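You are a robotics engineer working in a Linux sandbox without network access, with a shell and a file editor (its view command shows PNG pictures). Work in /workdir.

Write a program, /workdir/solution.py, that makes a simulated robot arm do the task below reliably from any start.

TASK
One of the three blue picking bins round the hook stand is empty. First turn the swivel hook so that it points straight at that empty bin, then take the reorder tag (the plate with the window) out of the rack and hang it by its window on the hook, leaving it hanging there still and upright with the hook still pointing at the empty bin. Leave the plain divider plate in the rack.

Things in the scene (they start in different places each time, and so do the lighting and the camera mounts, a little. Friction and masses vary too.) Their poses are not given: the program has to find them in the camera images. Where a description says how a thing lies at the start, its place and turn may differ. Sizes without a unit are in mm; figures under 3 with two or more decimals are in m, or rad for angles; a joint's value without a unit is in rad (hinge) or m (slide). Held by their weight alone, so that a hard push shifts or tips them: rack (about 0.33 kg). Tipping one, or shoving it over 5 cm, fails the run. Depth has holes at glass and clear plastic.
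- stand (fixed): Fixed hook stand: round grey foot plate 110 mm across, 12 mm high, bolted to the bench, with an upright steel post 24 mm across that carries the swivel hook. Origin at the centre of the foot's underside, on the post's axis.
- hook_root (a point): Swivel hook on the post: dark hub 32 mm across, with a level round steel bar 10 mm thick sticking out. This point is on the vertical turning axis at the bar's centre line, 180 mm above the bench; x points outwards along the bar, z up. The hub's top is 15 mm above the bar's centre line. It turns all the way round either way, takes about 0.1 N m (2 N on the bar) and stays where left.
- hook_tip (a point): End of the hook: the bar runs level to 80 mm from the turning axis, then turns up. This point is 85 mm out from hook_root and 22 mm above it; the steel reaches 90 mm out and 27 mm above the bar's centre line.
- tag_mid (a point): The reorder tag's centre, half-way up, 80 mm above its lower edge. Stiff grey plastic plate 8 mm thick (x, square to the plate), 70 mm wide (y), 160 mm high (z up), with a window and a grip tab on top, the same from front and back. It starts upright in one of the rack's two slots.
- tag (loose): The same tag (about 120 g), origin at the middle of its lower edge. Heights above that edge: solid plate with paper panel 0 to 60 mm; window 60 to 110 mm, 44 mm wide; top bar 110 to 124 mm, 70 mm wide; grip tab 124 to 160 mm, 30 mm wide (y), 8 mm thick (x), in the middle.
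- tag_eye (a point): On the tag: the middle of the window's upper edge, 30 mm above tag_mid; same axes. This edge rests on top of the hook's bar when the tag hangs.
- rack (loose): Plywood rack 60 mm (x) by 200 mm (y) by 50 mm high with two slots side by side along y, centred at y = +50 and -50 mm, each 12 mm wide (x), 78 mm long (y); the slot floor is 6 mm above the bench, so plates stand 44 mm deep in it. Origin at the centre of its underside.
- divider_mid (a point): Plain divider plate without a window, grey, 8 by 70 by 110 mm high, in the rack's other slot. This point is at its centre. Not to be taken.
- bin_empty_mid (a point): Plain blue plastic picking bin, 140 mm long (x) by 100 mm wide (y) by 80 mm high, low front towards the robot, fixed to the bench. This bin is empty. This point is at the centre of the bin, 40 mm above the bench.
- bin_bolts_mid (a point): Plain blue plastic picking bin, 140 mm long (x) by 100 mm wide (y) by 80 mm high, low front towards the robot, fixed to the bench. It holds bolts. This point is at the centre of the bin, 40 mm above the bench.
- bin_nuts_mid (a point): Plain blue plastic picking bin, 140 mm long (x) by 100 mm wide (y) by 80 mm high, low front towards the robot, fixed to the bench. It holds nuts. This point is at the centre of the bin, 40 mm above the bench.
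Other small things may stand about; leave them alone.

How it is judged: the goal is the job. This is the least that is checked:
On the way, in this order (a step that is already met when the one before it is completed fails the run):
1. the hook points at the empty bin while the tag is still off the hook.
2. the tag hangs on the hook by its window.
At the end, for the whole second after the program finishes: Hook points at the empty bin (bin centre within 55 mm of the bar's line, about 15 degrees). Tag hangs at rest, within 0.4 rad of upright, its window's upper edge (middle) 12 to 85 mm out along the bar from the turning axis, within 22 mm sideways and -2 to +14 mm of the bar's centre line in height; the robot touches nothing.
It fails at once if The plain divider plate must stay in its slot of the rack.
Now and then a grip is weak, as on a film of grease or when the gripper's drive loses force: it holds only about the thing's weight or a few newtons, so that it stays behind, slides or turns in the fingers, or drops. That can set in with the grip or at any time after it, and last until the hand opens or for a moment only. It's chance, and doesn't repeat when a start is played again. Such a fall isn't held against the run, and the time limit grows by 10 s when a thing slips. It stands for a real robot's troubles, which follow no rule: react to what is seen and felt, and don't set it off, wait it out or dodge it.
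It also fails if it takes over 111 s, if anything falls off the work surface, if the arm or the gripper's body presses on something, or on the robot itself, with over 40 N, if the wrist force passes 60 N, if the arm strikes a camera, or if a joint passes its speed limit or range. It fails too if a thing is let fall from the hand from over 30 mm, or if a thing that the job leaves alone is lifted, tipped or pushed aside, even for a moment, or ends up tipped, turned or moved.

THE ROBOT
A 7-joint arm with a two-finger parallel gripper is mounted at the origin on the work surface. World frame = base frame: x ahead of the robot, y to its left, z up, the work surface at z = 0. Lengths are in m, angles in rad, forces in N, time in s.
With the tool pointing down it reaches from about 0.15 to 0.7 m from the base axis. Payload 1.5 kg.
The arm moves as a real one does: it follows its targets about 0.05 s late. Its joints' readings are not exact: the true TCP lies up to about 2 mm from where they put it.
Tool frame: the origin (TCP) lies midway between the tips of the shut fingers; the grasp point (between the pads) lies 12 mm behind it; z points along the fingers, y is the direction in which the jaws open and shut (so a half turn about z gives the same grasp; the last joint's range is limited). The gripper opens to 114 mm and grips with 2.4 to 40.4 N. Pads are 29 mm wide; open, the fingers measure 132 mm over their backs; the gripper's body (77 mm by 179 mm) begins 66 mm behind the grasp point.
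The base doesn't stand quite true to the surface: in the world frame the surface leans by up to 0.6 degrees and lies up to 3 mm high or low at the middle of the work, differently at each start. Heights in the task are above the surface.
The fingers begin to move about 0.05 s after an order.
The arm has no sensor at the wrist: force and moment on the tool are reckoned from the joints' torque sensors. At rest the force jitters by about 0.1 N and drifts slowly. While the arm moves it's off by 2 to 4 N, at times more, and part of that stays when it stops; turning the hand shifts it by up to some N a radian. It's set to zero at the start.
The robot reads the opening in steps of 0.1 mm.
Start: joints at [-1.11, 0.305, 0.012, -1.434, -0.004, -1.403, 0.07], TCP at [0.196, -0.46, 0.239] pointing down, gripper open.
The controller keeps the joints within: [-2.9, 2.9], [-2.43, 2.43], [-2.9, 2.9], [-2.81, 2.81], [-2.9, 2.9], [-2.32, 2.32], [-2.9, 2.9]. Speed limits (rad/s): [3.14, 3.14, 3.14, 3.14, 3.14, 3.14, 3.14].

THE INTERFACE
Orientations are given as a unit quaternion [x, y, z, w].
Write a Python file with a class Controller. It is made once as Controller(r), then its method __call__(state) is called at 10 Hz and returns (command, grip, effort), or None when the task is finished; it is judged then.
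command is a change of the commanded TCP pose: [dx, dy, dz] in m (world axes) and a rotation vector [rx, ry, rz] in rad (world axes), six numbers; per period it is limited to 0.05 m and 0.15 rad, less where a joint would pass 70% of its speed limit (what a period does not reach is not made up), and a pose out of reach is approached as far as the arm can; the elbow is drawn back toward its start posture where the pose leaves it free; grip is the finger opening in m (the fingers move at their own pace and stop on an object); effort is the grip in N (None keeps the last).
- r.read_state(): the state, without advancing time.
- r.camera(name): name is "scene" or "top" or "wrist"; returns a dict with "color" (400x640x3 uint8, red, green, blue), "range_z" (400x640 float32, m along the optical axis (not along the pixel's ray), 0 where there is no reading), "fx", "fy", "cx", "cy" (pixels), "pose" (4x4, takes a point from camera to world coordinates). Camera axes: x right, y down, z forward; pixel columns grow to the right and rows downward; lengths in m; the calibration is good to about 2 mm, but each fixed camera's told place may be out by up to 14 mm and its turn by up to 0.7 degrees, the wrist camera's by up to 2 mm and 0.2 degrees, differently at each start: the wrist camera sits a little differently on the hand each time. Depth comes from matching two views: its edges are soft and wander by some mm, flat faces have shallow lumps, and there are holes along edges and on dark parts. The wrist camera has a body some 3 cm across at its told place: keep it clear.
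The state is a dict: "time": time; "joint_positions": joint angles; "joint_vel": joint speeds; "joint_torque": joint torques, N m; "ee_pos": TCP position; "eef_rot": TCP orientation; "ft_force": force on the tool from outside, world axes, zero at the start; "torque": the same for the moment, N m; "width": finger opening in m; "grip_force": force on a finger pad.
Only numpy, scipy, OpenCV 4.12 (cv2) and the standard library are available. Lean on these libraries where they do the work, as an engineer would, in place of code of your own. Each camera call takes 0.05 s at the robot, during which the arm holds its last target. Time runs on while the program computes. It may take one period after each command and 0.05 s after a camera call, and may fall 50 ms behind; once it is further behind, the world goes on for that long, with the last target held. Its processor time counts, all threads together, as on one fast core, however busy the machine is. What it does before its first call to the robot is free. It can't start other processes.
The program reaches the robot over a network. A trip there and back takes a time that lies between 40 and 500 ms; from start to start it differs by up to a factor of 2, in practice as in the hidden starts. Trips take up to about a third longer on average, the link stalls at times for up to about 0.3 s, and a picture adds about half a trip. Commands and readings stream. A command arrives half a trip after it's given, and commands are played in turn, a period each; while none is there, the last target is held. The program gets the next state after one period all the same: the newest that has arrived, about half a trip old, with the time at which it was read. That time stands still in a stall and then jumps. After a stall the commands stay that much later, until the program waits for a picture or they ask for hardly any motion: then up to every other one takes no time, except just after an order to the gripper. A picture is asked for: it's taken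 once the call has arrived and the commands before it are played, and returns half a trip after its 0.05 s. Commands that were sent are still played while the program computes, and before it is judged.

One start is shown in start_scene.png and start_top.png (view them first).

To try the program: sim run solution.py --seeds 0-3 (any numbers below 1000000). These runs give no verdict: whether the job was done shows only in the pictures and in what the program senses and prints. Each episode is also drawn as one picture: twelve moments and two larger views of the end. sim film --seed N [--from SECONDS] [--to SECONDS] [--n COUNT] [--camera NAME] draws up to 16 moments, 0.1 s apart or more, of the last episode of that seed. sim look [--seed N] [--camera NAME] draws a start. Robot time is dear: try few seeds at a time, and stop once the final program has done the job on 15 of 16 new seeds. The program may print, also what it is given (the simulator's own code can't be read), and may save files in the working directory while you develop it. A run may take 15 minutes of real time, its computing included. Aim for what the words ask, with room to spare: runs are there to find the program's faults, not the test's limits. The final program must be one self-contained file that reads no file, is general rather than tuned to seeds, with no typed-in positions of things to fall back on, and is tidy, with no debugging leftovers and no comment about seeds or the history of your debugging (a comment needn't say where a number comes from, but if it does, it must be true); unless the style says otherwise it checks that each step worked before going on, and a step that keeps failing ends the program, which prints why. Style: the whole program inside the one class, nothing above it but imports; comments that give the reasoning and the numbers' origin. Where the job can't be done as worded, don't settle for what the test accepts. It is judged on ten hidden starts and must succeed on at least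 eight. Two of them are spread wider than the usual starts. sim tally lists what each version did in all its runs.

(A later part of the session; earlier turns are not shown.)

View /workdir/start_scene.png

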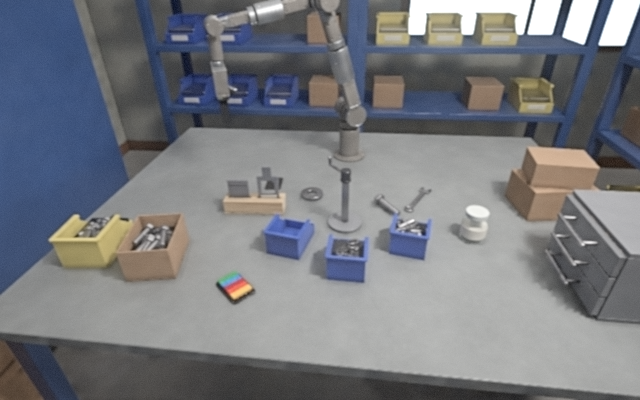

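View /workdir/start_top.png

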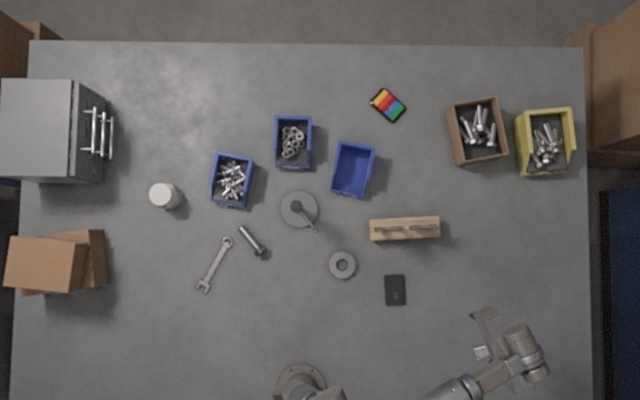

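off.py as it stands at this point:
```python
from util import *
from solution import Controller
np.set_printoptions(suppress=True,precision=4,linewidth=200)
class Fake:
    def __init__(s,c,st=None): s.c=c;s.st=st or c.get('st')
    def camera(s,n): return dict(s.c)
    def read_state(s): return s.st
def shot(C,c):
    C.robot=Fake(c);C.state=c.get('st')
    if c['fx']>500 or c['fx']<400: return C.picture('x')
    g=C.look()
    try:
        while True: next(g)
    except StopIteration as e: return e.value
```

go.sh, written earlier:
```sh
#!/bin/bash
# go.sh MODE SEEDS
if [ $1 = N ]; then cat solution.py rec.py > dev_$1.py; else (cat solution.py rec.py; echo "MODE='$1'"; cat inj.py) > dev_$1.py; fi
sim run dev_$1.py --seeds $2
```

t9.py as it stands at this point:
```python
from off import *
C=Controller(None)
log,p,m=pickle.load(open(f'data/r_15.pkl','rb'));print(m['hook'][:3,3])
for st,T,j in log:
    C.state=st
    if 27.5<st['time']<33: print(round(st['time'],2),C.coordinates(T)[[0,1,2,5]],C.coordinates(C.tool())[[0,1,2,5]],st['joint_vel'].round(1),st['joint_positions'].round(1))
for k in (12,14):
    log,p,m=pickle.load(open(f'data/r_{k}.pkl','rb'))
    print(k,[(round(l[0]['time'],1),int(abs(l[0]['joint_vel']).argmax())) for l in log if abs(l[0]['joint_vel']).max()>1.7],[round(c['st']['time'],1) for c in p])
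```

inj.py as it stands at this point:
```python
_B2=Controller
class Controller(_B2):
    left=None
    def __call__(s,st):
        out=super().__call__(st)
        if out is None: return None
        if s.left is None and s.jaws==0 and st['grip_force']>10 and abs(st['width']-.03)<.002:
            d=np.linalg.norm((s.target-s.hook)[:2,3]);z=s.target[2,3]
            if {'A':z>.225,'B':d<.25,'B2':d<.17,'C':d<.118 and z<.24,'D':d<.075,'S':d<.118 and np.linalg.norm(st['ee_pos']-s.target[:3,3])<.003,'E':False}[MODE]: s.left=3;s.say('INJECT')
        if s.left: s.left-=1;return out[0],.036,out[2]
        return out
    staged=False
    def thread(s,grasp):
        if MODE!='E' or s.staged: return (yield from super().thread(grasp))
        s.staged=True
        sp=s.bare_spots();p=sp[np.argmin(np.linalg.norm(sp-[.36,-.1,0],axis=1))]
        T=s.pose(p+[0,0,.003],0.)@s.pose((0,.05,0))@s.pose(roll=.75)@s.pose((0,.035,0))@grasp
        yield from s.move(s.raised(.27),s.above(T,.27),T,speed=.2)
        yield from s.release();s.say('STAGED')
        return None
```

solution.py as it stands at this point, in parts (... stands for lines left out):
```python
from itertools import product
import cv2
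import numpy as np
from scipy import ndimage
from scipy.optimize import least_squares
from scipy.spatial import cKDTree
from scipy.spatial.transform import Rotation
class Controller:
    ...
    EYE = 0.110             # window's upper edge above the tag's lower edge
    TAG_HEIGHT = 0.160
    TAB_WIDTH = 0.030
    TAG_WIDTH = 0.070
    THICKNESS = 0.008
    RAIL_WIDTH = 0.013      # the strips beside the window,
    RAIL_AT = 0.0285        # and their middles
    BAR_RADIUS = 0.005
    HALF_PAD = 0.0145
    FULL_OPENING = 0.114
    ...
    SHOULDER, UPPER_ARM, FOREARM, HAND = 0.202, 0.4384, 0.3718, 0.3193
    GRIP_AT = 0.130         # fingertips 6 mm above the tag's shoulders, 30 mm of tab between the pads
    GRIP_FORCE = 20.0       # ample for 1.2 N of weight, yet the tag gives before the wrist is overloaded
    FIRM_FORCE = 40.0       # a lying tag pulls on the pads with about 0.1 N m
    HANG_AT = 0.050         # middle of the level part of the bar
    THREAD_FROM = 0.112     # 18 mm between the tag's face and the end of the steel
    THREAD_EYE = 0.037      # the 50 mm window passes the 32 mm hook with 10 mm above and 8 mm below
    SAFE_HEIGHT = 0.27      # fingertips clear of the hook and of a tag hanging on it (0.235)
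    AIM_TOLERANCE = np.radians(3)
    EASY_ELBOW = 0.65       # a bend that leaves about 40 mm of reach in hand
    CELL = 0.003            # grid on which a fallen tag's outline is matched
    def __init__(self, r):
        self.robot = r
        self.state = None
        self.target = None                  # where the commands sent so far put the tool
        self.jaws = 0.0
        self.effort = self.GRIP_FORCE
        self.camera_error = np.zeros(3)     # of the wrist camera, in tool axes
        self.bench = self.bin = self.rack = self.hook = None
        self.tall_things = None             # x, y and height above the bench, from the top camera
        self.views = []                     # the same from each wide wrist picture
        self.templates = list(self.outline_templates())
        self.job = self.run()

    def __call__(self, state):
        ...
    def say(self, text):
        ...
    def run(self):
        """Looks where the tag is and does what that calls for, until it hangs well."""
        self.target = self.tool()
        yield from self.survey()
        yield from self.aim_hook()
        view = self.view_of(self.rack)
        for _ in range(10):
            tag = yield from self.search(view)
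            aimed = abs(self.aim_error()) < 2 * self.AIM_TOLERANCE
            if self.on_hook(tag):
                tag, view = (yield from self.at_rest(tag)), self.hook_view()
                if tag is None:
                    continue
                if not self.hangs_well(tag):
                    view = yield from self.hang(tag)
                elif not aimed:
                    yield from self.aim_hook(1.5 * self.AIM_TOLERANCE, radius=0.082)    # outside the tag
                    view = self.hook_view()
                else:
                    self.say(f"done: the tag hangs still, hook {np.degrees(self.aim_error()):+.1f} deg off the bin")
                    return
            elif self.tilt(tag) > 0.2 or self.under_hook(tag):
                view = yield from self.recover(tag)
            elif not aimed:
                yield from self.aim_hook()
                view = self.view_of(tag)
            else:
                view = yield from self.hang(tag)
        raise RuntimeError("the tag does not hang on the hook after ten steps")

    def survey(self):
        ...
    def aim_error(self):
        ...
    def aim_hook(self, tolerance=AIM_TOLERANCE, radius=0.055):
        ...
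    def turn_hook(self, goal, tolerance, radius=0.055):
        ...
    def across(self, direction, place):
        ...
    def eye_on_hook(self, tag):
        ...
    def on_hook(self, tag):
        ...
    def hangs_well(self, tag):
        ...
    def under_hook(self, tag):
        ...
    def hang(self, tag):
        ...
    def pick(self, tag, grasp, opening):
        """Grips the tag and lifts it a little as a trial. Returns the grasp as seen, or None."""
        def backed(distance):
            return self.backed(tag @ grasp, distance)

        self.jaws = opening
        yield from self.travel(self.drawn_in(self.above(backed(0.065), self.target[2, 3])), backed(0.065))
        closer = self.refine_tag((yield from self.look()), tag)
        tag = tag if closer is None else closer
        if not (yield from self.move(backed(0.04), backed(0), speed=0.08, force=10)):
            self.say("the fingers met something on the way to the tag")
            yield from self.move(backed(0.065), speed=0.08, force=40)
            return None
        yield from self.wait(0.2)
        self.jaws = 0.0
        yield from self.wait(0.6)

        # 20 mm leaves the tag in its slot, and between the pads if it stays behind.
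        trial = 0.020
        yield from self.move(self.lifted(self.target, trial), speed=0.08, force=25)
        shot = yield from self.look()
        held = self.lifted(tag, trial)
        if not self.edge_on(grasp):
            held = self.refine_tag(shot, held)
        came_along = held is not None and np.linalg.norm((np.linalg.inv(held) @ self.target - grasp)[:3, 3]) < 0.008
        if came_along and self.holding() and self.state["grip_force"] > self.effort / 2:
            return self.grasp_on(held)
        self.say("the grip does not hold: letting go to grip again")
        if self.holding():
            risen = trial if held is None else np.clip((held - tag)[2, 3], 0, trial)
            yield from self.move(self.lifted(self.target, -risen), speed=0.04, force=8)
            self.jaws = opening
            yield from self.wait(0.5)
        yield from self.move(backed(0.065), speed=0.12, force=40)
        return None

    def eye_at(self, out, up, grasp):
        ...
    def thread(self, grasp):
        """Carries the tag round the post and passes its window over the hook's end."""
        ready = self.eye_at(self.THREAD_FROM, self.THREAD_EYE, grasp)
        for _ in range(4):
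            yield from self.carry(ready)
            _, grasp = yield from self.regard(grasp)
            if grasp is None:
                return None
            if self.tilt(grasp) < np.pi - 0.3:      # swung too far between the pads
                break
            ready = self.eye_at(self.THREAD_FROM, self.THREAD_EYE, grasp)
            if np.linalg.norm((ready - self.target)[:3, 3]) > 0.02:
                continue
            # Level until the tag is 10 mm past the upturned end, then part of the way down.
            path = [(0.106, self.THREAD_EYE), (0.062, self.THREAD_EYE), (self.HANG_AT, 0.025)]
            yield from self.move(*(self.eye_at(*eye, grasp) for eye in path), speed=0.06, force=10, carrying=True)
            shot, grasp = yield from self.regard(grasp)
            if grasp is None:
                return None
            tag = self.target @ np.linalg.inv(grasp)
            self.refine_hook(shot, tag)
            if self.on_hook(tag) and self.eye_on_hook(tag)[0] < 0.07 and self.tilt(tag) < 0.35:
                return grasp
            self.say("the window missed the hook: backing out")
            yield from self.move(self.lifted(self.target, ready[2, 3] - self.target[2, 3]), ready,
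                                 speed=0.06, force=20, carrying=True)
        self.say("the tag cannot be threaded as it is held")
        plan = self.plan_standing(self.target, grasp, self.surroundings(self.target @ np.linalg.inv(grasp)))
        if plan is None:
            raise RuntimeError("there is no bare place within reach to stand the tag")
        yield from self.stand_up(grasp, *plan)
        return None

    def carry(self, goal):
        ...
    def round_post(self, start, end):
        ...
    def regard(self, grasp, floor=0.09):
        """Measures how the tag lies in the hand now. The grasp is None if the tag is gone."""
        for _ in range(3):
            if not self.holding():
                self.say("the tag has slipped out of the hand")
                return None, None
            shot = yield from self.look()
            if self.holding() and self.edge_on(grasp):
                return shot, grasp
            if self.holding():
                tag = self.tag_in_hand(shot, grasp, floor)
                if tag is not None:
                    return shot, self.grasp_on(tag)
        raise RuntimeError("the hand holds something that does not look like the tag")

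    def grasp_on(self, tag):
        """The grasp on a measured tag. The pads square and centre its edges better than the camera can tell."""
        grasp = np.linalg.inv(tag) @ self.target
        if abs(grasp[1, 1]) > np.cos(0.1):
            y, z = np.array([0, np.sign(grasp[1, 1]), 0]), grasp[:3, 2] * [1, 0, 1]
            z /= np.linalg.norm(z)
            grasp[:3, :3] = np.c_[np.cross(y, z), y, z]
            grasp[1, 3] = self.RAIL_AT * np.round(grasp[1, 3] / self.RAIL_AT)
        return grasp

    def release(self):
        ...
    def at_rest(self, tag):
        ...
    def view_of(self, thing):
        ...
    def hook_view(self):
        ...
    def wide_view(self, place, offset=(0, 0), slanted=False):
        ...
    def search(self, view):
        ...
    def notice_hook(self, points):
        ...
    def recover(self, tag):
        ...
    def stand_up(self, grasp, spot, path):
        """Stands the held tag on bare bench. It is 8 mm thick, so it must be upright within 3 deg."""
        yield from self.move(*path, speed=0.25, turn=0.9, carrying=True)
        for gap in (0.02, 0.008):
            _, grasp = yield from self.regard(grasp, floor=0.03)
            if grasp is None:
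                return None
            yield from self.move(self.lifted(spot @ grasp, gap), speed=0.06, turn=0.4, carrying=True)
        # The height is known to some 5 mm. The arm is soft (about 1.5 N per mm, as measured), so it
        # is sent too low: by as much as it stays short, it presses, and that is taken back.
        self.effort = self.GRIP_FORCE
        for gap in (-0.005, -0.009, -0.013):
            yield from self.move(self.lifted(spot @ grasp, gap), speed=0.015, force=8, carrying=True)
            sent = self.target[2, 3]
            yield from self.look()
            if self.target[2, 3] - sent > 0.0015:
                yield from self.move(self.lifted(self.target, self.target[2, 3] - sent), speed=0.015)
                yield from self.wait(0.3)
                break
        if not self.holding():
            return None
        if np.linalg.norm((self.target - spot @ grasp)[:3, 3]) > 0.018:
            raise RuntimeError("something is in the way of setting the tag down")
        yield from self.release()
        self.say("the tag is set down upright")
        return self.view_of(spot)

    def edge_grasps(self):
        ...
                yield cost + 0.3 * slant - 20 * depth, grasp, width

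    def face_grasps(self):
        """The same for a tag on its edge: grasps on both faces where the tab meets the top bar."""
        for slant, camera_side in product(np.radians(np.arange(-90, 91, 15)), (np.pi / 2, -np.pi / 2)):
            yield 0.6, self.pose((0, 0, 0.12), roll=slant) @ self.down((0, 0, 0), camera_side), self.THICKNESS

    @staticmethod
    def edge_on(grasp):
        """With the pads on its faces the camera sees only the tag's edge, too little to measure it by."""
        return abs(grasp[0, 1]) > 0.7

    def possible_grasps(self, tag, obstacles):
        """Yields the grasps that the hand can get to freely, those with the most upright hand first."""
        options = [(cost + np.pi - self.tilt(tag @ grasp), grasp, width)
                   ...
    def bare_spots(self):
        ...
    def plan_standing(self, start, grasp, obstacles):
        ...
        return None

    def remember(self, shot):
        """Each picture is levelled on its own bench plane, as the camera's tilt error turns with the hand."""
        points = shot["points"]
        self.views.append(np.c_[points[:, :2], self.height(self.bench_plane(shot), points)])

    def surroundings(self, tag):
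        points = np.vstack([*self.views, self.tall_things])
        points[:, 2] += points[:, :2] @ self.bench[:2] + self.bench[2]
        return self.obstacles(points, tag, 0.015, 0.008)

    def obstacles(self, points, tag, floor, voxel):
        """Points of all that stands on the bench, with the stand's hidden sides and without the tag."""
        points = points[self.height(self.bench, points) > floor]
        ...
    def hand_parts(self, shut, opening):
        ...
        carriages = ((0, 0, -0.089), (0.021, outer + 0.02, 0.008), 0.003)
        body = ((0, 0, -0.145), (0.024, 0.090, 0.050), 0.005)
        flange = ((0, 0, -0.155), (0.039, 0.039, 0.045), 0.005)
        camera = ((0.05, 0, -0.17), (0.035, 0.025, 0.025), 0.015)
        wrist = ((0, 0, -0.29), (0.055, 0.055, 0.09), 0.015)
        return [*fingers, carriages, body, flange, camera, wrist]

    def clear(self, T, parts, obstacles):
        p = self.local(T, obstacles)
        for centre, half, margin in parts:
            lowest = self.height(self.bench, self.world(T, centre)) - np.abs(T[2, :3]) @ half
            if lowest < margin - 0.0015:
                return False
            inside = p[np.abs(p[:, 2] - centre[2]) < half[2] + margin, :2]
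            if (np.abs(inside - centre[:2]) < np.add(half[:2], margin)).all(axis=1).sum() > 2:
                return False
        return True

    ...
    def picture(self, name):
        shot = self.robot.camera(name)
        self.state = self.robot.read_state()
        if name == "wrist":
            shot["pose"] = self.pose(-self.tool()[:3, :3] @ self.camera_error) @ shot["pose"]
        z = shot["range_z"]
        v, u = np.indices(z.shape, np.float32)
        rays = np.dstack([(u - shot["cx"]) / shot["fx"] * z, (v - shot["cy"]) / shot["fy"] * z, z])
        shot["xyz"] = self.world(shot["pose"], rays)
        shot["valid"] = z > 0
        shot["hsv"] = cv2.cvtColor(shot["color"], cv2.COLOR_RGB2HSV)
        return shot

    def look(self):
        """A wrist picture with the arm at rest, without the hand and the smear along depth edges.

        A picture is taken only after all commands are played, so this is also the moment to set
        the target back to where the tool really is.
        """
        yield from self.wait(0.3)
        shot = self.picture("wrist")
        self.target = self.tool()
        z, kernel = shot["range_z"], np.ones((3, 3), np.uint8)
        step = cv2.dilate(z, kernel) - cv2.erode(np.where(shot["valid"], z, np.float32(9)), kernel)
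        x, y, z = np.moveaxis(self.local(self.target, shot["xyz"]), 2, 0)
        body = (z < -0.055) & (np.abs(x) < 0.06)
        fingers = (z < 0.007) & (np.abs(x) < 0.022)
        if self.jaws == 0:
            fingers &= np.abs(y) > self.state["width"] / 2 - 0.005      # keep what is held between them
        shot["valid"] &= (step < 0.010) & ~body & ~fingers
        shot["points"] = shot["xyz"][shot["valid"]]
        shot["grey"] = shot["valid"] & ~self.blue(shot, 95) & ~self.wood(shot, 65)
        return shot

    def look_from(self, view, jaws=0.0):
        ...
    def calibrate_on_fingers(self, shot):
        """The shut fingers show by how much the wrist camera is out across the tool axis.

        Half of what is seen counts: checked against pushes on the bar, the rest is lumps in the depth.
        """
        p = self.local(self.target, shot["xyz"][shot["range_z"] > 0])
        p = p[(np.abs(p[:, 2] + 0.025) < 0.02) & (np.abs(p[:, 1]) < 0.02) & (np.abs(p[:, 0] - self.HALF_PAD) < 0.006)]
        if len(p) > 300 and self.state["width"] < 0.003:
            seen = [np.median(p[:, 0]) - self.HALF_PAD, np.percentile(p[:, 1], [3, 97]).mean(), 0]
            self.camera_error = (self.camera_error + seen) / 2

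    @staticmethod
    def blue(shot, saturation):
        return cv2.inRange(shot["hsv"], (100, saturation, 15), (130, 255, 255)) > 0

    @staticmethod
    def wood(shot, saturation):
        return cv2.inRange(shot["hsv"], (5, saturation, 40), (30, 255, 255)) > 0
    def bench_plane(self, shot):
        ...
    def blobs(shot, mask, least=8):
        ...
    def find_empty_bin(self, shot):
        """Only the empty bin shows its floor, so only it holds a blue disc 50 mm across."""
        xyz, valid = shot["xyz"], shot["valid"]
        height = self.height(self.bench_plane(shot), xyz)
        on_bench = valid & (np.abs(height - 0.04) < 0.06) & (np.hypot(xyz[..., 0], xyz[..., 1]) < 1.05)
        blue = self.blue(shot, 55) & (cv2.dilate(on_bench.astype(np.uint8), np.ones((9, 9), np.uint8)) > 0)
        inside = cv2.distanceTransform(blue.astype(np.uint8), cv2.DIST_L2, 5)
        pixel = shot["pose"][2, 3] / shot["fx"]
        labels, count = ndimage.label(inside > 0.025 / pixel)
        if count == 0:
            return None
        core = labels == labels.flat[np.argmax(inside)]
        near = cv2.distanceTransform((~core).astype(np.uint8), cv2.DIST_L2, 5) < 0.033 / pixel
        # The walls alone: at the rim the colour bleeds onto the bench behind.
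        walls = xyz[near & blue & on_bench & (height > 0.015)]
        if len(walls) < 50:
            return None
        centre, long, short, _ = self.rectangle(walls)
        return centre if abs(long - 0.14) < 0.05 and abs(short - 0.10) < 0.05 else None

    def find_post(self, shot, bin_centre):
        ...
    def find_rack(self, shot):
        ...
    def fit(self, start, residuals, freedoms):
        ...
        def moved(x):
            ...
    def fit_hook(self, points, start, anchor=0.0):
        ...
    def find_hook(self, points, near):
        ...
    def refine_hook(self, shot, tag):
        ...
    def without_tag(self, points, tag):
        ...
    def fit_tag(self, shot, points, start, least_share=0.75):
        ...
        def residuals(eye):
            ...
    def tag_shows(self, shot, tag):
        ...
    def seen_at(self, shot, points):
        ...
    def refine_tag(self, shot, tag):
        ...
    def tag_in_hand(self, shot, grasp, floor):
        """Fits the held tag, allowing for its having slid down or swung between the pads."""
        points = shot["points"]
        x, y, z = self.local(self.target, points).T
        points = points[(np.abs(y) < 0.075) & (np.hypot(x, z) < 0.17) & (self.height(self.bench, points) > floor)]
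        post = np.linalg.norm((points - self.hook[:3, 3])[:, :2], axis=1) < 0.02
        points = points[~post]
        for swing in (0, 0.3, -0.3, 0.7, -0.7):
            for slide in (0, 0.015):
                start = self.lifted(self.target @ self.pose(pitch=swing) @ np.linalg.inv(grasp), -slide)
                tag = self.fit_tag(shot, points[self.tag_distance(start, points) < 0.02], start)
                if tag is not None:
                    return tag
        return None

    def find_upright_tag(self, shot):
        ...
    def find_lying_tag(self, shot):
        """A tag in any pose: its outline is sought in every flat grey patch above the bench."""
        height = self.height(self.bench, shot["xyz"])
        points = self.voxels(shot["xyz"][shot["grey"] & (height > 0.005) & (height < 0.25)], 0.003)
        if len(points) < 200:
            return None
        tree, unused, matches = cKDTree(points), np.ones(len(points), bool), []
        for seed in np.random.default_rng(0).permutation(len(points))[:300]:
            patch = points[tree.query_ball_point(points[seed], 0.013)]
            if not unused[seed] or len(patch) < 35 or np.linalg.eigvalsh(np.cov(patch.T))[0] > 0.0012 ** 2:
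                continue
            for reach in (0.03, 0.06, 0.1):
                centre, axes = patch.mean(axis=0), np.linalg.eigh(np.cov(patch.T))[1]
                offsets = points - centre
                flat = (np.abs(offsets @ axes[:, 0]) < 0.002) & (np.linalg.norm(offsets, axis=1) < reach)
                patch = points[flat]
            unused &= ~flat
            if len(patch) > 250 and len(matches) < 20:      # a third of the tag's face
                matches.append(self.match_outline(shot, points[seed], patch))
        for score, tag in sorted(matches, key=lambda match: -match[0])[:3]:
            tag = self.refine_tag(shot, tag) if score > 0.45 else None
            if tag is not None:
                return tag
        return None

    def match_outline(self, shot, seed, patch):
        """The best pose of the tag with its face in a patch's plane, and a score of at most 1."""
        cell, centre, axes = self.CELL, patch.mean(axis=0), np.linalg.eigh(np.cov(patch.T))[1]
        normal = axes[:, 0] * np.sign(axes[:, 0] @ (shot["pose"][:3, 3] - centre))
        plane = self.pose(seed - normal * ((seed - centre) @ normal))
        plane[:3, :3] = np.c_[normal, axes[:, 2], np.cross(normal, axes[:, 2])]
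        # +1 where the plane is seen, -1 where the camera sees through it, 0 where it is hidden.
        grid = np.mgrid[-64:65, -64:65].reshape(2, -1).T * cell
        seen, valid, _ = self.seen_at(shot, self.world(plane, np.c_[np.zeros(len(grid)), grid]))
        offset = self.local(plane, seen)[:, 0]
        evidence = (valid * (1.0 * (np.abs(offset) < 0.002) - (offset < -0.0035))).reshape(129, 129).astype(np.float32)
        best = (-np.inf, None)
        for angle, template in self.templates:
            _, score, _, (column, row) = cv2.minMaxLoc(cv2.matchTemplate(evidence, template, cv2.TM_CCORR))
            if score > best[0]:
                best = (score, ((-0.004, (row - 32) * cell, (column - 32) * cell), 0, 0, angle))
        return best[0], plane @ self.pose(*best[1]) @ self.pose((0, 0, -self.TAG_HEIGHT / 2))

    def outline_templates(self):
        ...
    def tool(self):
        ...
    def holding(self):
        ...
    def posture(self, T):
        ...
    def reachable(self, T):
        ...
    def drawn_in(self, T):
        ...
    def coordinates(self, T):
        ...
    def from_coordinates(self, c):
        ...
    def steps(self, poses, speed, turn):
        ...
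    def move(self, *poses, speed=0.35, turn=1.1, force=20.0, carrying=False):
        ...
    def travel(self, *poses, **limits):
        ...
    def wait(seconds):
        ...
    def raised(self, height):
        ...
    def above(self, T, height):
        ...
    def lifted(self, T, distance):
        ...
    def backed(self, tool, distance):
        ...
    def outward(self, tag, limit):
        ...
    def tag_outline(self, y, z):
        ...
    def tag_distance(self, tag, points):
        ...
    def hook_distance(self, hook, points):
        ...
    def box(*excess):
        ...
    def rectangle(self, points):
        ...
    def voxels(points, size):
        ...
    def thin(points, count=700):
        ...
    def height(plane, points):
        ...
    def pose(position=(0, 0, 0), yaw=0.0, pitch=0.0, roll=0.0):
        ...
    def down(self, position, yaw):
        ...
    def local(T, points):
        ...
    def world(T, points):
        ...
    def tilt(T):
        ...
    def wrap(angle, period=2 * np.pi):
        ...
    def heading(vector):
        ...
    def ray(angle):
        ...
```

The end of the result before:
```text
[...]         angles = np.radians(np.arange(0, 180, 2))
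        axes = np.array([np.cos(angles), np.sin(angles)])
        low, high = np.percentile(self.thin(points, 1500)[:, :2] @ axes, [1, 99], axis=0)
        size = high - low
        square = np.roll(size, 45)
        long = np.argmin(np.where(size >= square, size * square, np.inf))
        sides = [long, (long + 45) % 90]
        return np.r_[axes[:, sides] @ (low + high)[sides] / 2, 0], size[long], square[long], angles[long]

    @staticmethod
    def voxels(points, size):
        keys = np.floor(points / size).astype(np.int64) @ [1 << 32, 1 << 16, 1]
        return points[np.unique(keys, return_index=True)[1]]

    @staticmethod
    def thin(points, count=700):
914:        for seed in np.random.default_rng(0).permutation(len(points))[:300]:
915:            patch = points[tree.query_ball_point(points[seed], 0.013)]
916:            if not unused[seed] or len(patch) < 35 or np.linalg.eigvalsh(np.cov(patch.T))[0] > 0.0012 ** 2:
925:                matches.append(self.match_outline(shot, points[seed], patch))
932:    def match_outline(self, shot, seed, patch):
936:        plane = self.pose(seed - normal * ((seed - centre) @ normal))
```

```bash
cd /workdir; python3 - <<'E'
exec(open('ed.py').read())
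rep('''        shot["grey"] = shot["valid"] & ~self.blue(shot, 95) & ~self.wood(shot, 65)
''','''        # What might be the tag. It mirrors a little of its surroundings, so colour rules a point out
        # only at the heights of the bins (80 mm) and of the rack (50 mm).
        height = shot["xyz"][..., 2]
        bins, rack = self.blue(shot, 95) & (height < 0.09), self.wood(shot, 65) & (height < 0.06)
        shot["grey"] = shot["valid"] & ~bins & ~rack
''')
rep("for seed in np.random","for index in np.random")
s=s.replace("points[seed]","points[index]").replace("unused[seed]","unused[index]")
rep("shot, seed, patch","shot, near, patch")
rep("self.pose(seed - normal * ((seed - centre) @ normal))","self.pose(near - normal * ((near - centre) @ normal))")
rep('''        blue = self.blue(shot, 55) &''','''        # Glare can take the floor's saturation down to about 70 of 255; the bench's is far lower.
        blue = self.blue(shot, 55) &''')
rep('''    def clear(self, T, parts, obstacles):
''','''    def clear(self, T, parts, obstacles):
        """Whether boxes at a pose keep off the bench and the obstacles; up to two stray points are noise."""
''')
rep('''        """Returns where to look''' if False else '''    def surroundings(self, tag):
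''','''    def surroundings(self, tag):
        """Obstacles from all pictures so far, coarse enough for planning a whole path."""
''')
save()
E
awk 'length>120{print FNR}' solution.py; grep -n -i "seed" solution.py; python3 - <<'E'
from off import *
w=[]
for k in range(33):
    C=Controller.__new__(Controller)
    log,p,m=pickle.load(open(f'data/r_{k}.pkl','rb'));o=[]
    for c in p:
        if c['name']=='wrist': C.state=c['st'];o.append((np.linalg.inv(C.tool())@c['pose']@[0,0,.17,1])[:3])
    o=np.array(o);w.append(np.linalg.norm(o-np.median(o,0),axis=1).max())
print(np.round(w,4))
E
sim run solution.py --seeds 1000-1007
```

```text
[0.0018 0.001  0.0009 0.0023 0.0014 0.004  0.0012 0.0046 0.0027 0.0021 0.0044 0.0025 0.0022 0.0026 0.0045 0.0026 0.0044 0.0032 0.0065 0.0029 0.0028 0.0039 0.0064 0.0027 0.0043 0.0032 0.0026 0.0036
 0.0024 0.0037 0.0024 0.0042 0.0022]
seed 1000: ran (30.91 s, 0.2 s of it while the program computed)
  peaks (forces smoothed over 0.04 s; joint_speed as a share of its limit): {'wrist_N': 4.95, 'joint_speed': 0.39}
  printed:
     11.1 s  the hook points at the empty bin, +0.2 deg off
     18.0 s  the tag is in the hand
     29.5 s  done: the tag hangs still, hook +0.3 deg off the bin
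seed 1001: ran (29.96 s, 0.19 s of it while the program computed)
  peaks (forces smoothed over 0.04 s; joint_speed as a share of its limit): {'wrist_N': 6.62, 'joint_speed': 0.38}
  printed:
      9.7 s  the hook points at the empty bin, -1.5 deg off
     16.6 s  the tag is in the hand
     28.6 s  done: the tag hangs still, hook -2.3 deg off the bin
seed 1002: ran (33.28 s, 0.2 s of it while the program computed)
  peaks (forces smoothed over 0.04 s; joint_speed as a share of its limit): {'wrist_N': 4.55, 'joint_speed': 0.41}
  printed:
     11.7 s  the hook points at the empty bin, +0.9 deg off
     19.6 s  the tag is in the hand
     31.9 s  done: the tag hangs still, hook +1.1 deg off the bin
seed 1003: ran (33.52 s, 0.23 s of it while the program computed)
  peaks (forces smoothed over 0.04 s; joint_speed as a share of its limit): {'wrist_N': 4.1, 'joint_speed': 0.46}
  printed:
     12.0 s  the hook points at the empty bin, +2.9 deg off
     19.6 s  the tag is in the hand
     32.1 s  done: the tag hangs still, hook +1.6 deg off the bin
seed 1004: ran (31.04 s, 0.2 s of it while the program computed)
  peaks (forces smoothed over 0.04 s; joint_speed as a share of its limit): {'wrist_N': 3.89, 'joint_speed': 0.38}
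  printed:
     11.0 s  the hook points at the empty bin, -0.1 deg off
     17.8 s  the tag is in the hand
     29.6 s  done: the tag hangs still, hook -1.0 deg off the bin
seed 1005: ran (31.56 s, 0.28 s of it while the program computed)
  peaks (forces smoothed over 0.04 s; joint_speed as a share of its limit): {'wrist_N': 4.42, 'joint_speed': 0.3}
  printed:
     10.2 s  the hook points at the empty bin, +0.2 deg off
     17.4 s  the tag is in the hand
     30.2 s  done: the tag hangs still, hook -1.4 deg off the bin
seed 1006: ran (39.66 s, 0.22 s of it while the program computed)
  peaks (forces smoothed over 0.04 s; joint_speed as a share of its limit): {'wrist_N': 7.22, 'joint_speed': 0.49}
  printed:
     17.3 s  the hook points at the empty bin, -0.1 deg off
     25.1 s  the tag is in the hand
     38.2 s  done: the tag hangs still, hook -1.2 deg off the bin
seed 1007: ran (34.6 s, 0.22 s of it while the program computed)
  peaks (forces smoothed over 0.04 s; joint_speed as a share of its limit): {'wrist_N': 4.96, 'joint_speed': 0.37}
  printed:
     14.1 s  the hook points at the empty bin, +0.6 deg off
     21.4 s  the tag is in the hand
     33.2 s  done: the tag hangs still, hook -0.8 deg off the bin
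seed 1000 drawn, picture: /workdir/pics/film_44_1000.png
seed 1001 drawn, picture: /workdir/pics/film_44_1001.png
seed 1002 drawn, picture: /workdir/pics/film_44_1002.png
seed 1003 drawn, picture: /workdir/pics/film_44_1003.png
seed 1004 drawn, picture: /workdir/pics/film_44_1004.png
seed 1005 drawn, picture: /workdir/pics/film_44_1005.png
seed 1006 drawn, picture: /workdir/pics/film_44_1006.png
seed 1007 drawn, picture: /workdir/pics/film_44_1007.png
8 run
```

```bash
cd /workdir; python3 - <<'E'
from off import *
for k in range(10,33):
    C=Controller.__new__(Controller)
    log,p,m=pickle.load(open(f'data/r_{k}.pkl','rb'));o=[];p=[c for c in p if c['name']=='wrist']
    for c in p:
        C.state=c['st'];o.append((np.linalg.inv(C.tool())@c['pose']@[0,0,.17,1])[:3])
    o=np.array(o);e=np.linalg.norm(o-np.median(o,0),axis=1);out=[]
    for i,c in enumerate(p):
        if e[i]>.0015:
            nxt=[l[0] for l in log if l[0]['time']>c['st']['time']][:1]
            out.append((i+1,round(float(e[i])*1e3,1),round(float(np.linalg.norm(nxt[0]['ee_pos']-c['st']['ee_pos']))*1e3,1) if nxt else None,round(float(c['st']['ee_pos'][2]),2)))
    print(k,out)
E
python3 - <<'E'
import cv2,numpy as np
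ims=[cv2.resize(cv2.imread(f'/workdir/pics/film_44_{s}.png')[675:],(800,300),interpolation=cv2.INTER_AREA) for s in range(1000,1008)]
cv2.imwrite('/workdir/m.png',np.vstack([np.hstack(ims[i:i+2]) for i in range(0,8,2)]))
E
```

View /workdir/m.png

```text
10 [(1, 4.4, 1.5, 0.34), (3, 4.3, 3.1, 0.25), (9, 2.2, 1.7, 0.3), (16, 1.9, 0.8, 0.27), (21, 1.9, 0.7, 0.28)]
11 [(1, 2.5, 0.4, 0.34), (3, 1.7, 0.8, 0.24)]
12 [(3, 2.2, 0.5, 0.25), (8, 2.1, 2.8, 0.22)]
13 [(1, 2.5, 0.4, 0.34), (13, 1.5, 0.9, 0.33), (14, 2.6, 2.1, 0.33)]
14 [(1, 4.5, 0.9, 0.34), (8, 1.5, 0.4, 0.2), (15, 2.7, 1.6, 0.3), (21, 2.3, 0.3, 0.26), (25, 2.3, 0.5, 0.27)]
15 [(5, 1.6, 0.3, 0.27), (6, 2.6, 0.6, 0.2)]
16 [(1, 2.2, 0.9, 0.34), (8, 1.5, 0.7, 0.33), (19, 4.4, 1.3, 0.22)]
17 [(1, 2.7, 0.6, 0.34), (3, 3.2, 1.5, 0.25), (8, 2.2, 1.4, 0.24), (13, 2.9, 2.2, 0.33), (16, 1.7, 0.4, 0.28)]
18 [(1, 6.5, 0.9, 0.34), (3, 2.3, 0.4, 0.24), (4, 2.7, 0.7, 0.26), (5, 1.8, 2.6, 0.27), (11, 2.4, 0.8, 0.24), (13, 2.1, 0.7, 0.32)]
19 [(1, 2.9, 0.9, 0.34), (8, 1.5, 0.9, 0.24)]
20 [(3, 2.8, 1.3, 0.25), (5, 1.5, 0.5, 0.27), (6, 1.6, 0.4, 0.2)]
21 [(1, 2.7, 2.8, 0.34), (4, 1.7, 0.3, 0.27), (5, 2.2, 1.0, 0.27), (9, 1.6, 1.2, 0.32), (15, 3.9, 1.8, 0.27), (18, 2.4, 1.2, 0.24)]
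22 [(1, 6.4, 0.9, 0.34), (3, 1.5, 0.4, 0.24), (4, 2.7, 0.8, 0.26), (5, 2.0, 0.4, 0.27), (11, 2.2, 0.3, 0.24), (21, 2.2, 2.1, 0.27)]
23 [(3, 2.3, 0.9, 0.25), (5, 1.6, 0.9, 0.27), (6, 2.7, 0.8, 0.2)]
24 [(1, 1.8, 2.3, 0.34), (6, 1.9, 2.2, 0.2), (24, 4.3, 2.9, 0.24)]
25 [(17, 1.5, 0.5, 0.32), (20, 3.2, 0.6, 0.18)]
26 [(1, 1.6, 1.1, 0.34), (8, 2.6, 3.8, 0.32)]
27 [(1, 3.6, 2.1, 0.34), (3, 1.6, 1.2, 0.24), (8, 2.5, 0.8, 0.23)]
28 [(3, 2.4, 2.3, 0.25), (11, 1.8, 1.2, 0.13)]
29 [(8, 1.9, 0.6, 0.24), (10, 3.7, 1.1, 0.25), (12, 2.3, 1.3, 0.32), (20, 1.9, 0.3, 0.27)]
30 [(1, 2.4, 3.4, 0.34), (10, 1.7, 0.5, 0.28)]
31 [(1, 2.1, 2.4, 0.34), (5, 4.2, 1.7, 0.27), (6, 1.9, 0.6, 0.2)]
32 [(3, 2.2, 2.1, 0.25), (18, 1.7, 1.6, 0.24)]
```

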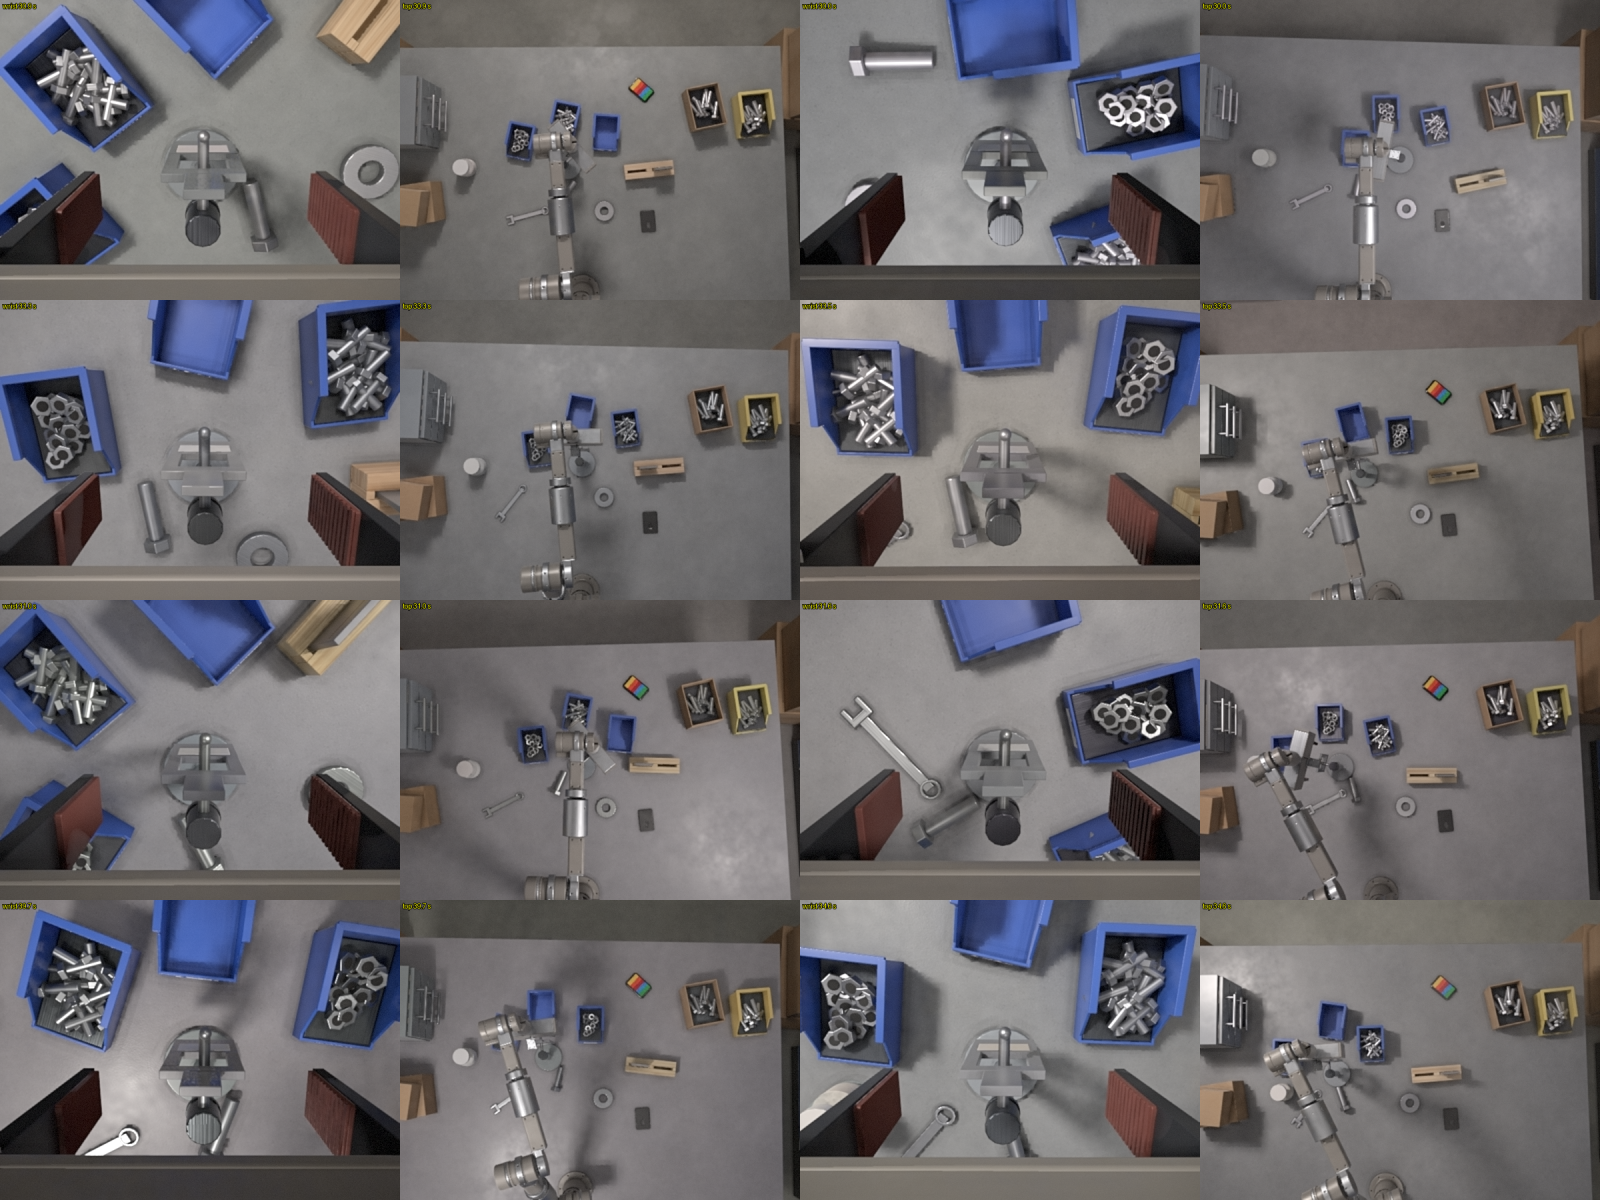

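```bash
cd /workdir; cp solution.py v2.py; python3 - <<'E'
exec(open('ed.py').read())
rep('''        self.camera_error = np.zeros(3)     # of the wrist camera, in tool axes
''','''        self.mount = None                   # the wrist camera's told pose on the tool
        self.camera_error = np.zeros(3)     # and by how much its place is out, in tool axes
''')
rep('''        self.target = self.tool()
        yield from self.survey()
''','''        self.target = self.tool()
        self.mount = np.linalg.inv(self.target) @ self.robot.camera("wrist")["pose"]
        yield from self.survey()
''')
rep('''            shot["pose"] = self.pose(-self.tool()[:3, :3] @ self.camera_error) @ shot["pose"]
''','''            # The arm may still be settling by a few mm, so the tool's pose is taken from the picture's.
            shot["tool"] = shot["pose"] @ np.linalg.inv(self.mount)
            shot["pose"] = shot["tool"] @ self.pose(-self.camera_error) @ self.mount
''')
rep('''        yield from self.wait(0.3)
        shot = self.picture("wrist")''','''        yield from self.wait(0.4)
        shot = self.picture("wrist")''')
rep('self.local(self.target, shot["xyz"]), 2, 0)','self.local(shot["tool"], shot["xyz"]), 2, 0)')
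between('''        """The shut fingers show by how much''','''    @staticmethod
    def blue''','''        """The shut fingers, whose place is known, show by how much the camera is out across the tool axis."""
        p = self.local(shot["tool"], shot["xyz"][shot["range_z"] > 0])
        p = p[(np.abs(p[:, 2] + 0.025) < 0.02) & (np.abs(p[:, 1]) < 0.02) & (np.abs(p[:, 0] - self.HALF_PAD) < 0.006)]
        if len(p) > 300 and self.state["width"] < 0.003:
            self.camera_error += [np.median(p[:, 0]) - self.HALF_PAD, np.percentile(p[:, 1], [3, 97]).mean(), 0]

''')
rep('''        x, y, z = self.local(self.target, points).T
''','''        x, y, z = self.local(shot["tool"], points).T
''')
rep("self.lifted(self.target @ self.pose(pitch=swing)",'self.lifted(shot["tool"] @ self.pose(pitch=swing)')
rep("def grasp_on(self, tag):","def grasp_on(self, shot, tag):")
rep("        grasp = np.linalg.inv(tag) @ self.target\n",'        grasp = np.linalg.inv(tag) @ shot["tool"]\n')
rep("self.grasp_on(tag)","self.grasp_on(shot, tag)")
rep('''        came_along = held is not None and np.linalg.norm((np.linalg.inv(held) @ self.target - grasp)[:3, 3]) < 0.008
''','''        came_along = held is not None and np.linalg.norm((self.grasp_on(shot, held) - grasp)[:3, 3]) < 0.008
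''')
rep("self.grasp_on(held)","self.grasp_on(shot, held)")
rep('''            tag = self.target @ np.linalg.inv(grasp)
''','''            tag = shot["tool"] @ np.linalg.inv(grasp)
''')
rep('''"""A wrist picture with the arm at rest, without''','''"""A wrist picture after a pause, without''')
save()
E
cat > t12.py <<'E'
from off import *
rows=[]
for k in range(33):
    C=Controller(None)
    log,p,m=pickle.load(open(f'data/r_{k}.pkl','rb'))
    if len(p)<7: continue
    M=[]
    for c in p[1:]: C.state=c['st'];M.append(np.linalg.inv(C.tool())@c['pose'])
    M=np.array(M);C.mount=M[np.argmin(abs(M-np.median(M,0)).sum((1,2)))]
    s0=shot(C,p[0]);post=C.find_post(s0,C.find_empty_bin(s0))
    s=shot(C,p[1]);C.bench=C.bench_plane(s);C.calibrate_on_fingers(s);cam=C.camera_error.copy();C.camera_error[:]=0
    for i in range(2,5):
        low=[l for l in log if p[i-1]['st']['time']<l[0]['time']<p[i]['st']['time'] and l[0]['ee_pos'][2]<.172 and l[0]['width']<.002]
        if len(low)<3: continue
        s=shot(C,p[i]);h=C.find_hook(s['points'],post);tx=np.round(C.target[:3,0]@h[:3,1])
        y=np.array([C.local(h,l[0]['ee_pos']) for l in low[-14:]]);y=y[y[:,0]>.03];yy=y[abs(y[:,1]).argmin(),1]
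        rows.append((cam[0],1,-(yy-np.sign(yy)*.0195)*tx,cam[1]))
r=np.array(rows);w=np.linalg.lstsq(r[:,:2],r[:,2],rcond=None)[0];print(len(r),'gain,offset',w,'raw',np.sqrt((r[:,2]**2).mean()),'corrected',np.sqrt(((r[:,2]-r[:,0])**2).mean()),abs(r[:,2]-r[:,0]).max(),abs(r[:,[0,3]]).max(0))
E
python3 t12.py; awk 'length>120{print FNR}' solution.py
```

```text
32 gain,offset [ 0.8025 -0.0001] raw 0.0011654370395294419 corrected 0.0004241997604387929 0.0009564717924815842 [0.0021 0.003 ]
```

```bash
cd /workdir; python3 - <<'E'
s=open('/workdir/inj.py').read()
s=s.replace("'E':False}","'E':False,'W':False}").replace("        if s.left: s.left-=1","""        if MODE=='W' and not getattr(s,'w',0)==2:
            if s.jaws==0 and .02<st['width']<.06 and s.target[2,3]<.165 and s.hook is not None: s.w=1;return out[0],.0306,out[2]
            if getattr(s,'w',0)==1 and s.jaws>0: s.w=2
        if s.left: s.left-=1""")
open('/workdir/inj.py','w').write(s)
E
./go.sh W 24; ./go.sh B 25
```

```text
seed 24: ran (41.13 s, 0.71 s of it while the program computed)
  peaks (forces smoothed over 0.04 s; joint_speed as a share of its limit): {'wrist_N': 5.27, 'joint_speed': 0.42}
  printed:
     11.6 s  the hook points at the empty bin, +0.2 deg off
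     19.0 s  the grip does not hold: letting go to grip again
     27.2 s  the tag is in the hand
     39.7 s  done: the tag hangs still, hook +0.6 deg off the bin
    saved 33
seed 24 drawn, picture: /workdir/pics/film_45_24.png
1 run
seed 25: ran (68.23 s, 1.25 s of it while the program computed)
  peaks (forces smoothed over 0.04 s; joint_speed as a share of its limit): {'wrist_N': 9.49, 'joint_speed': 0.37}
  printed:
     10.9 s  the hook points at the empty bin, +0.3 deg off
     18.2 s  the tag is in the hand
     19.1 s  INJECT
     20.0 s  the tag has slipped out of the hand
     22.2 s  the tag has fallen and leans 89 deg from upright
     42.7 s  the tag is set down upright
     52.8 s  the tag is in the hand
     66.8 s  done: the tag hangs still, hook -1.6 deg off the bin
    saved 34
seed 25 drawn, picture: /workdir/pics/film_46_25.png
1 run
```

```bash
cd /workdir; sim run solution.py --seeds 2000-2007 | grep -v drawn
```

```text
seed 2000: ran (34.4 s, 0.22 s of it while the program computed)
  peaks (forces smoothed over 0.04 s; joint_speed as a share of its limit): {'wrist_N': 4.19, 'joint_speed': 0.3}
  printed:
     12.0 s  the hook points at the empty bin, -0.1 deg off
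     19.5 s  the tag is in the hand
     33.0 s  done: the tag hangs still, hook -0.5 deg off the bin
seed 2001: ran (35.62 s, 0.25 s of it while the program computed)
  peaks (forces smoothed over 0.04 s; joint_speed as a share of its limit): {'wrist_N': 7.74, 'joint_speed': 0.42}
  printed:
     12.8 s  the hook points at the empty bin, +2.1 deg off
     20.8 s  the tag is in the hand
     34.2 s  done: the tag hangs still, hook +0.8 deg off the bin
seed 2002: ran (34.89 s, 0.2 s of it while the program computed)
  peaks (forces smoothed over 0.04 s; joint_speed as a share of its limit): {'wrist_N': 4.32, 'joint_speed': 0.43}
  printed:
     12.6 s  the hook points at the empty bin, +0.1 deg off
     21.0 s  the tag is in the hand
     33.5 s  done: the tag hangs still, hook +0.1 deg off the bin
seed 2003: ran (35.43 s, 0.3 s of it while the program computed)
  peaks (forces smoothed over 0.04 s; joint_speed as a share of its limit): {'wrist_N': 5.37, 'joint_speed': 0.38}
  printed:
     12.6 s  the hook points at the empty bin, -0.4 deg off
     20.2 s  the tag is in the hand
     34.0 s  done: the tag hangs still, hook -1.1 deg off the bin
seed 2004: ran (32.1 s, 0.21 s of it while the program computed)
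  peaks (forces smoothed over 0.04 s; joint_speed as a share of its limit): {'wrist_N': 3.94, 'joint_speed': 0.39}
  printed:
     11.6 s  the hook points at the empty bin, +0.1 deg off
     18.7 s  the tag is in the hand
     30.7 s  done: the tag hangs still, hook -0.2 deg off the bin
seed 2005: ran (33.34 s, 0.21 s of it while the program computed)
  peaks (forces smoothed over 0.04 s; joint_speed as a share of its limit): {'wrist_N': 4.69, 'joint_speed': 0.29}
  printed:
     12.4 s  the hook points at the empty bin, -0.0 deg off
     19.6 s  the tag is in the hand
     32.0 s  done: the tag hangs still, hook +0.6 deg off the bin
seed 2006: ran (34.15 s, 0.38 s of it while the program computed)
  peaks (forces smoothed over 0.04 s; joint_speed as a share of its limit): {'wrist_N': 5.39, 'joint_speed': 0.35}
  printed:
     11.5 s  the hook points at the empty bin, -1.6 deg off
     19.2 s  the tag is in the hand
     32.8 s  done: the tag hangs still, hook -1.8 deg off the bin
seed 2007: ran (32.31 s, 0.17 s of it while the program computed)
  peaks (forces smoothed over 0.04 s; joint_speed as a share of its limit): {'wrist_N': 4.57, 'joint_speed': 0.38}
  printed:
     10.8 s  the hook points at the empty bin, -0.8 deg off
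     18.3 s  the tag is in the hand
     30.9 s  done: the tag hangs still, hook -0.8 deg off the bin
8 run
```

```bash
cd /workdir && md5sum solution.py && sim run solution.py --seeds 2008-2015 2>&1 | tail -80
```

```text
a881ec286d9ae4ba7f1ba50d722052d7  solution.py
seed 2008: ran (38.2 s, 0.19 s of it while the program computed)
  peaks (forces smoothed over 0.04 s; joint_speed as a share of its limit): {'wrist_N': 5.92, 'joint_speed': 0.35}
  printed:
     16.2 s  the hook points at the empty bin, -0.9 deg off
     23.6 s  the tag is in the hand
     36.8 s  done: the tag hangs still, hook -1.1 deg off the bin
seed 2009: ran (33.09 s, 0.28 s of it while the program computed)
  peaks (forces smoothed over 0.04 s; joint_speed as a share of its limit): {'wrist_N': 7.21, 'joint_speed': 0.41}
  printed:
     12.1 s  the hook points at the empty bin, +0.7 deg off
     19.6 s  the tag is in the hand
     31.7 s  done: the tag hangs still, hook +1.6 deg off the bin
seed 2010: ran (33.75 s, 0.18 s of it while the program computed)
  peaks (forces smoothed over 0.04 s; joint_speed as a share of its limit): {'wrist_N': 6.66, 'joint_speed': 0.43}
  printed:
     11.9 s  the hook points at the empty bin, +1.6 deg off
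     19.6 s  the tag is in the hand
     32.3 s  done: the tag hangs still, hook +1.2 deg off the bin
seed 2011: ran (33.47 s, 0.22 s of it while the program computed)
  peaks (forces smoothed over 0.04 s; joint_speed as a share of its limit): {'wrist_N': 5.79, 'joint_speed': 0.45}
  printed:
     12.2 s  the hook points at the empty bin, +0.5 deg off
     20.1 s  the tag is in the hand
     32.1 s  done: the tag hangs still, hook +0.3 deg off the bin
seed 2012: ran (30.4 s, 0.14 s of it while the program computed)
  peaks (forces smoothed over 0.04 s; joint_speed as a share of its limit): {'wrist_N': 4.53, 'joint_speed': 0.4}
  printed:
     10.6 s  the hook points at the empty bin, +0.3 deg off
     17.4 s  the tag is in the hand
     29.0 s  done: the tag hangs still, hook +1.3 deg off the bin
seed 2013: ran (33.22 s, 0.2 s of it while the program computed)
  peaks (forces smoothed over 0.04 s; joint_speed as a share of its limit): {'wrist_N': 4.27, 'joint_speed': 0.35}
  printed:
     11.6 s  the hook points at the empty bin, -0.2 deg off
     18.9 s  the tag is in the hand
     31.8 s  done: the tag hangs still, hook -1.1 deg off the bin
seed 2014: ran (36.95 s, 0.2 s of it while the program computed)
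  peaks (forces smoothed over 0.04 s; joint_speed as a share of its limit): {'wrist_N': 5.48, 'joint_speed': 0.43}
  printed:
     13.5 s  the hook points at the empty bin, +0.8 deg off
     21.9 s  the tag is in the hand
     35.5 s  done: the tag hangs still, hook +0.5 deg off the bin
seed 2015: ran (31.8 s, 0.22 s of it while the program computed)
  peaks (forces smoothed over 0.04 s; joint_speed as a share of its limit): {'wrist_N': 6.5, 'joint_speed': 0.36}
  printed:
     10.5 s  the hook points at the empty bin, -0.5 deg off
     17.6 s  the tag is in the hand
     30.4 s  done: the tag hangs still, hook -1.1 deg off the bin
seed 2008 drawn, picture: /workdir/pics/film_62_2008.png
seed 2009 drawn, picture: /workdir/pics/film_62_2009.png
seed 2010 drawn, picture: /workdir/pics/film_62_2010.png
seed 2011 drawn, picture: /workdir/pics/film_62_2011.png
seed 2012 drawn, picture: /workdir/pics/film_62_2012.png
seed 2013 drawn, picture: /workdir/pics/film_62_2013.png
seed 2014 drawn, picture: /workdir/pics/film_62_2014.png
seed 2015 drawn, picture: /workdir/pics/film_62_2015.png
8 run
```

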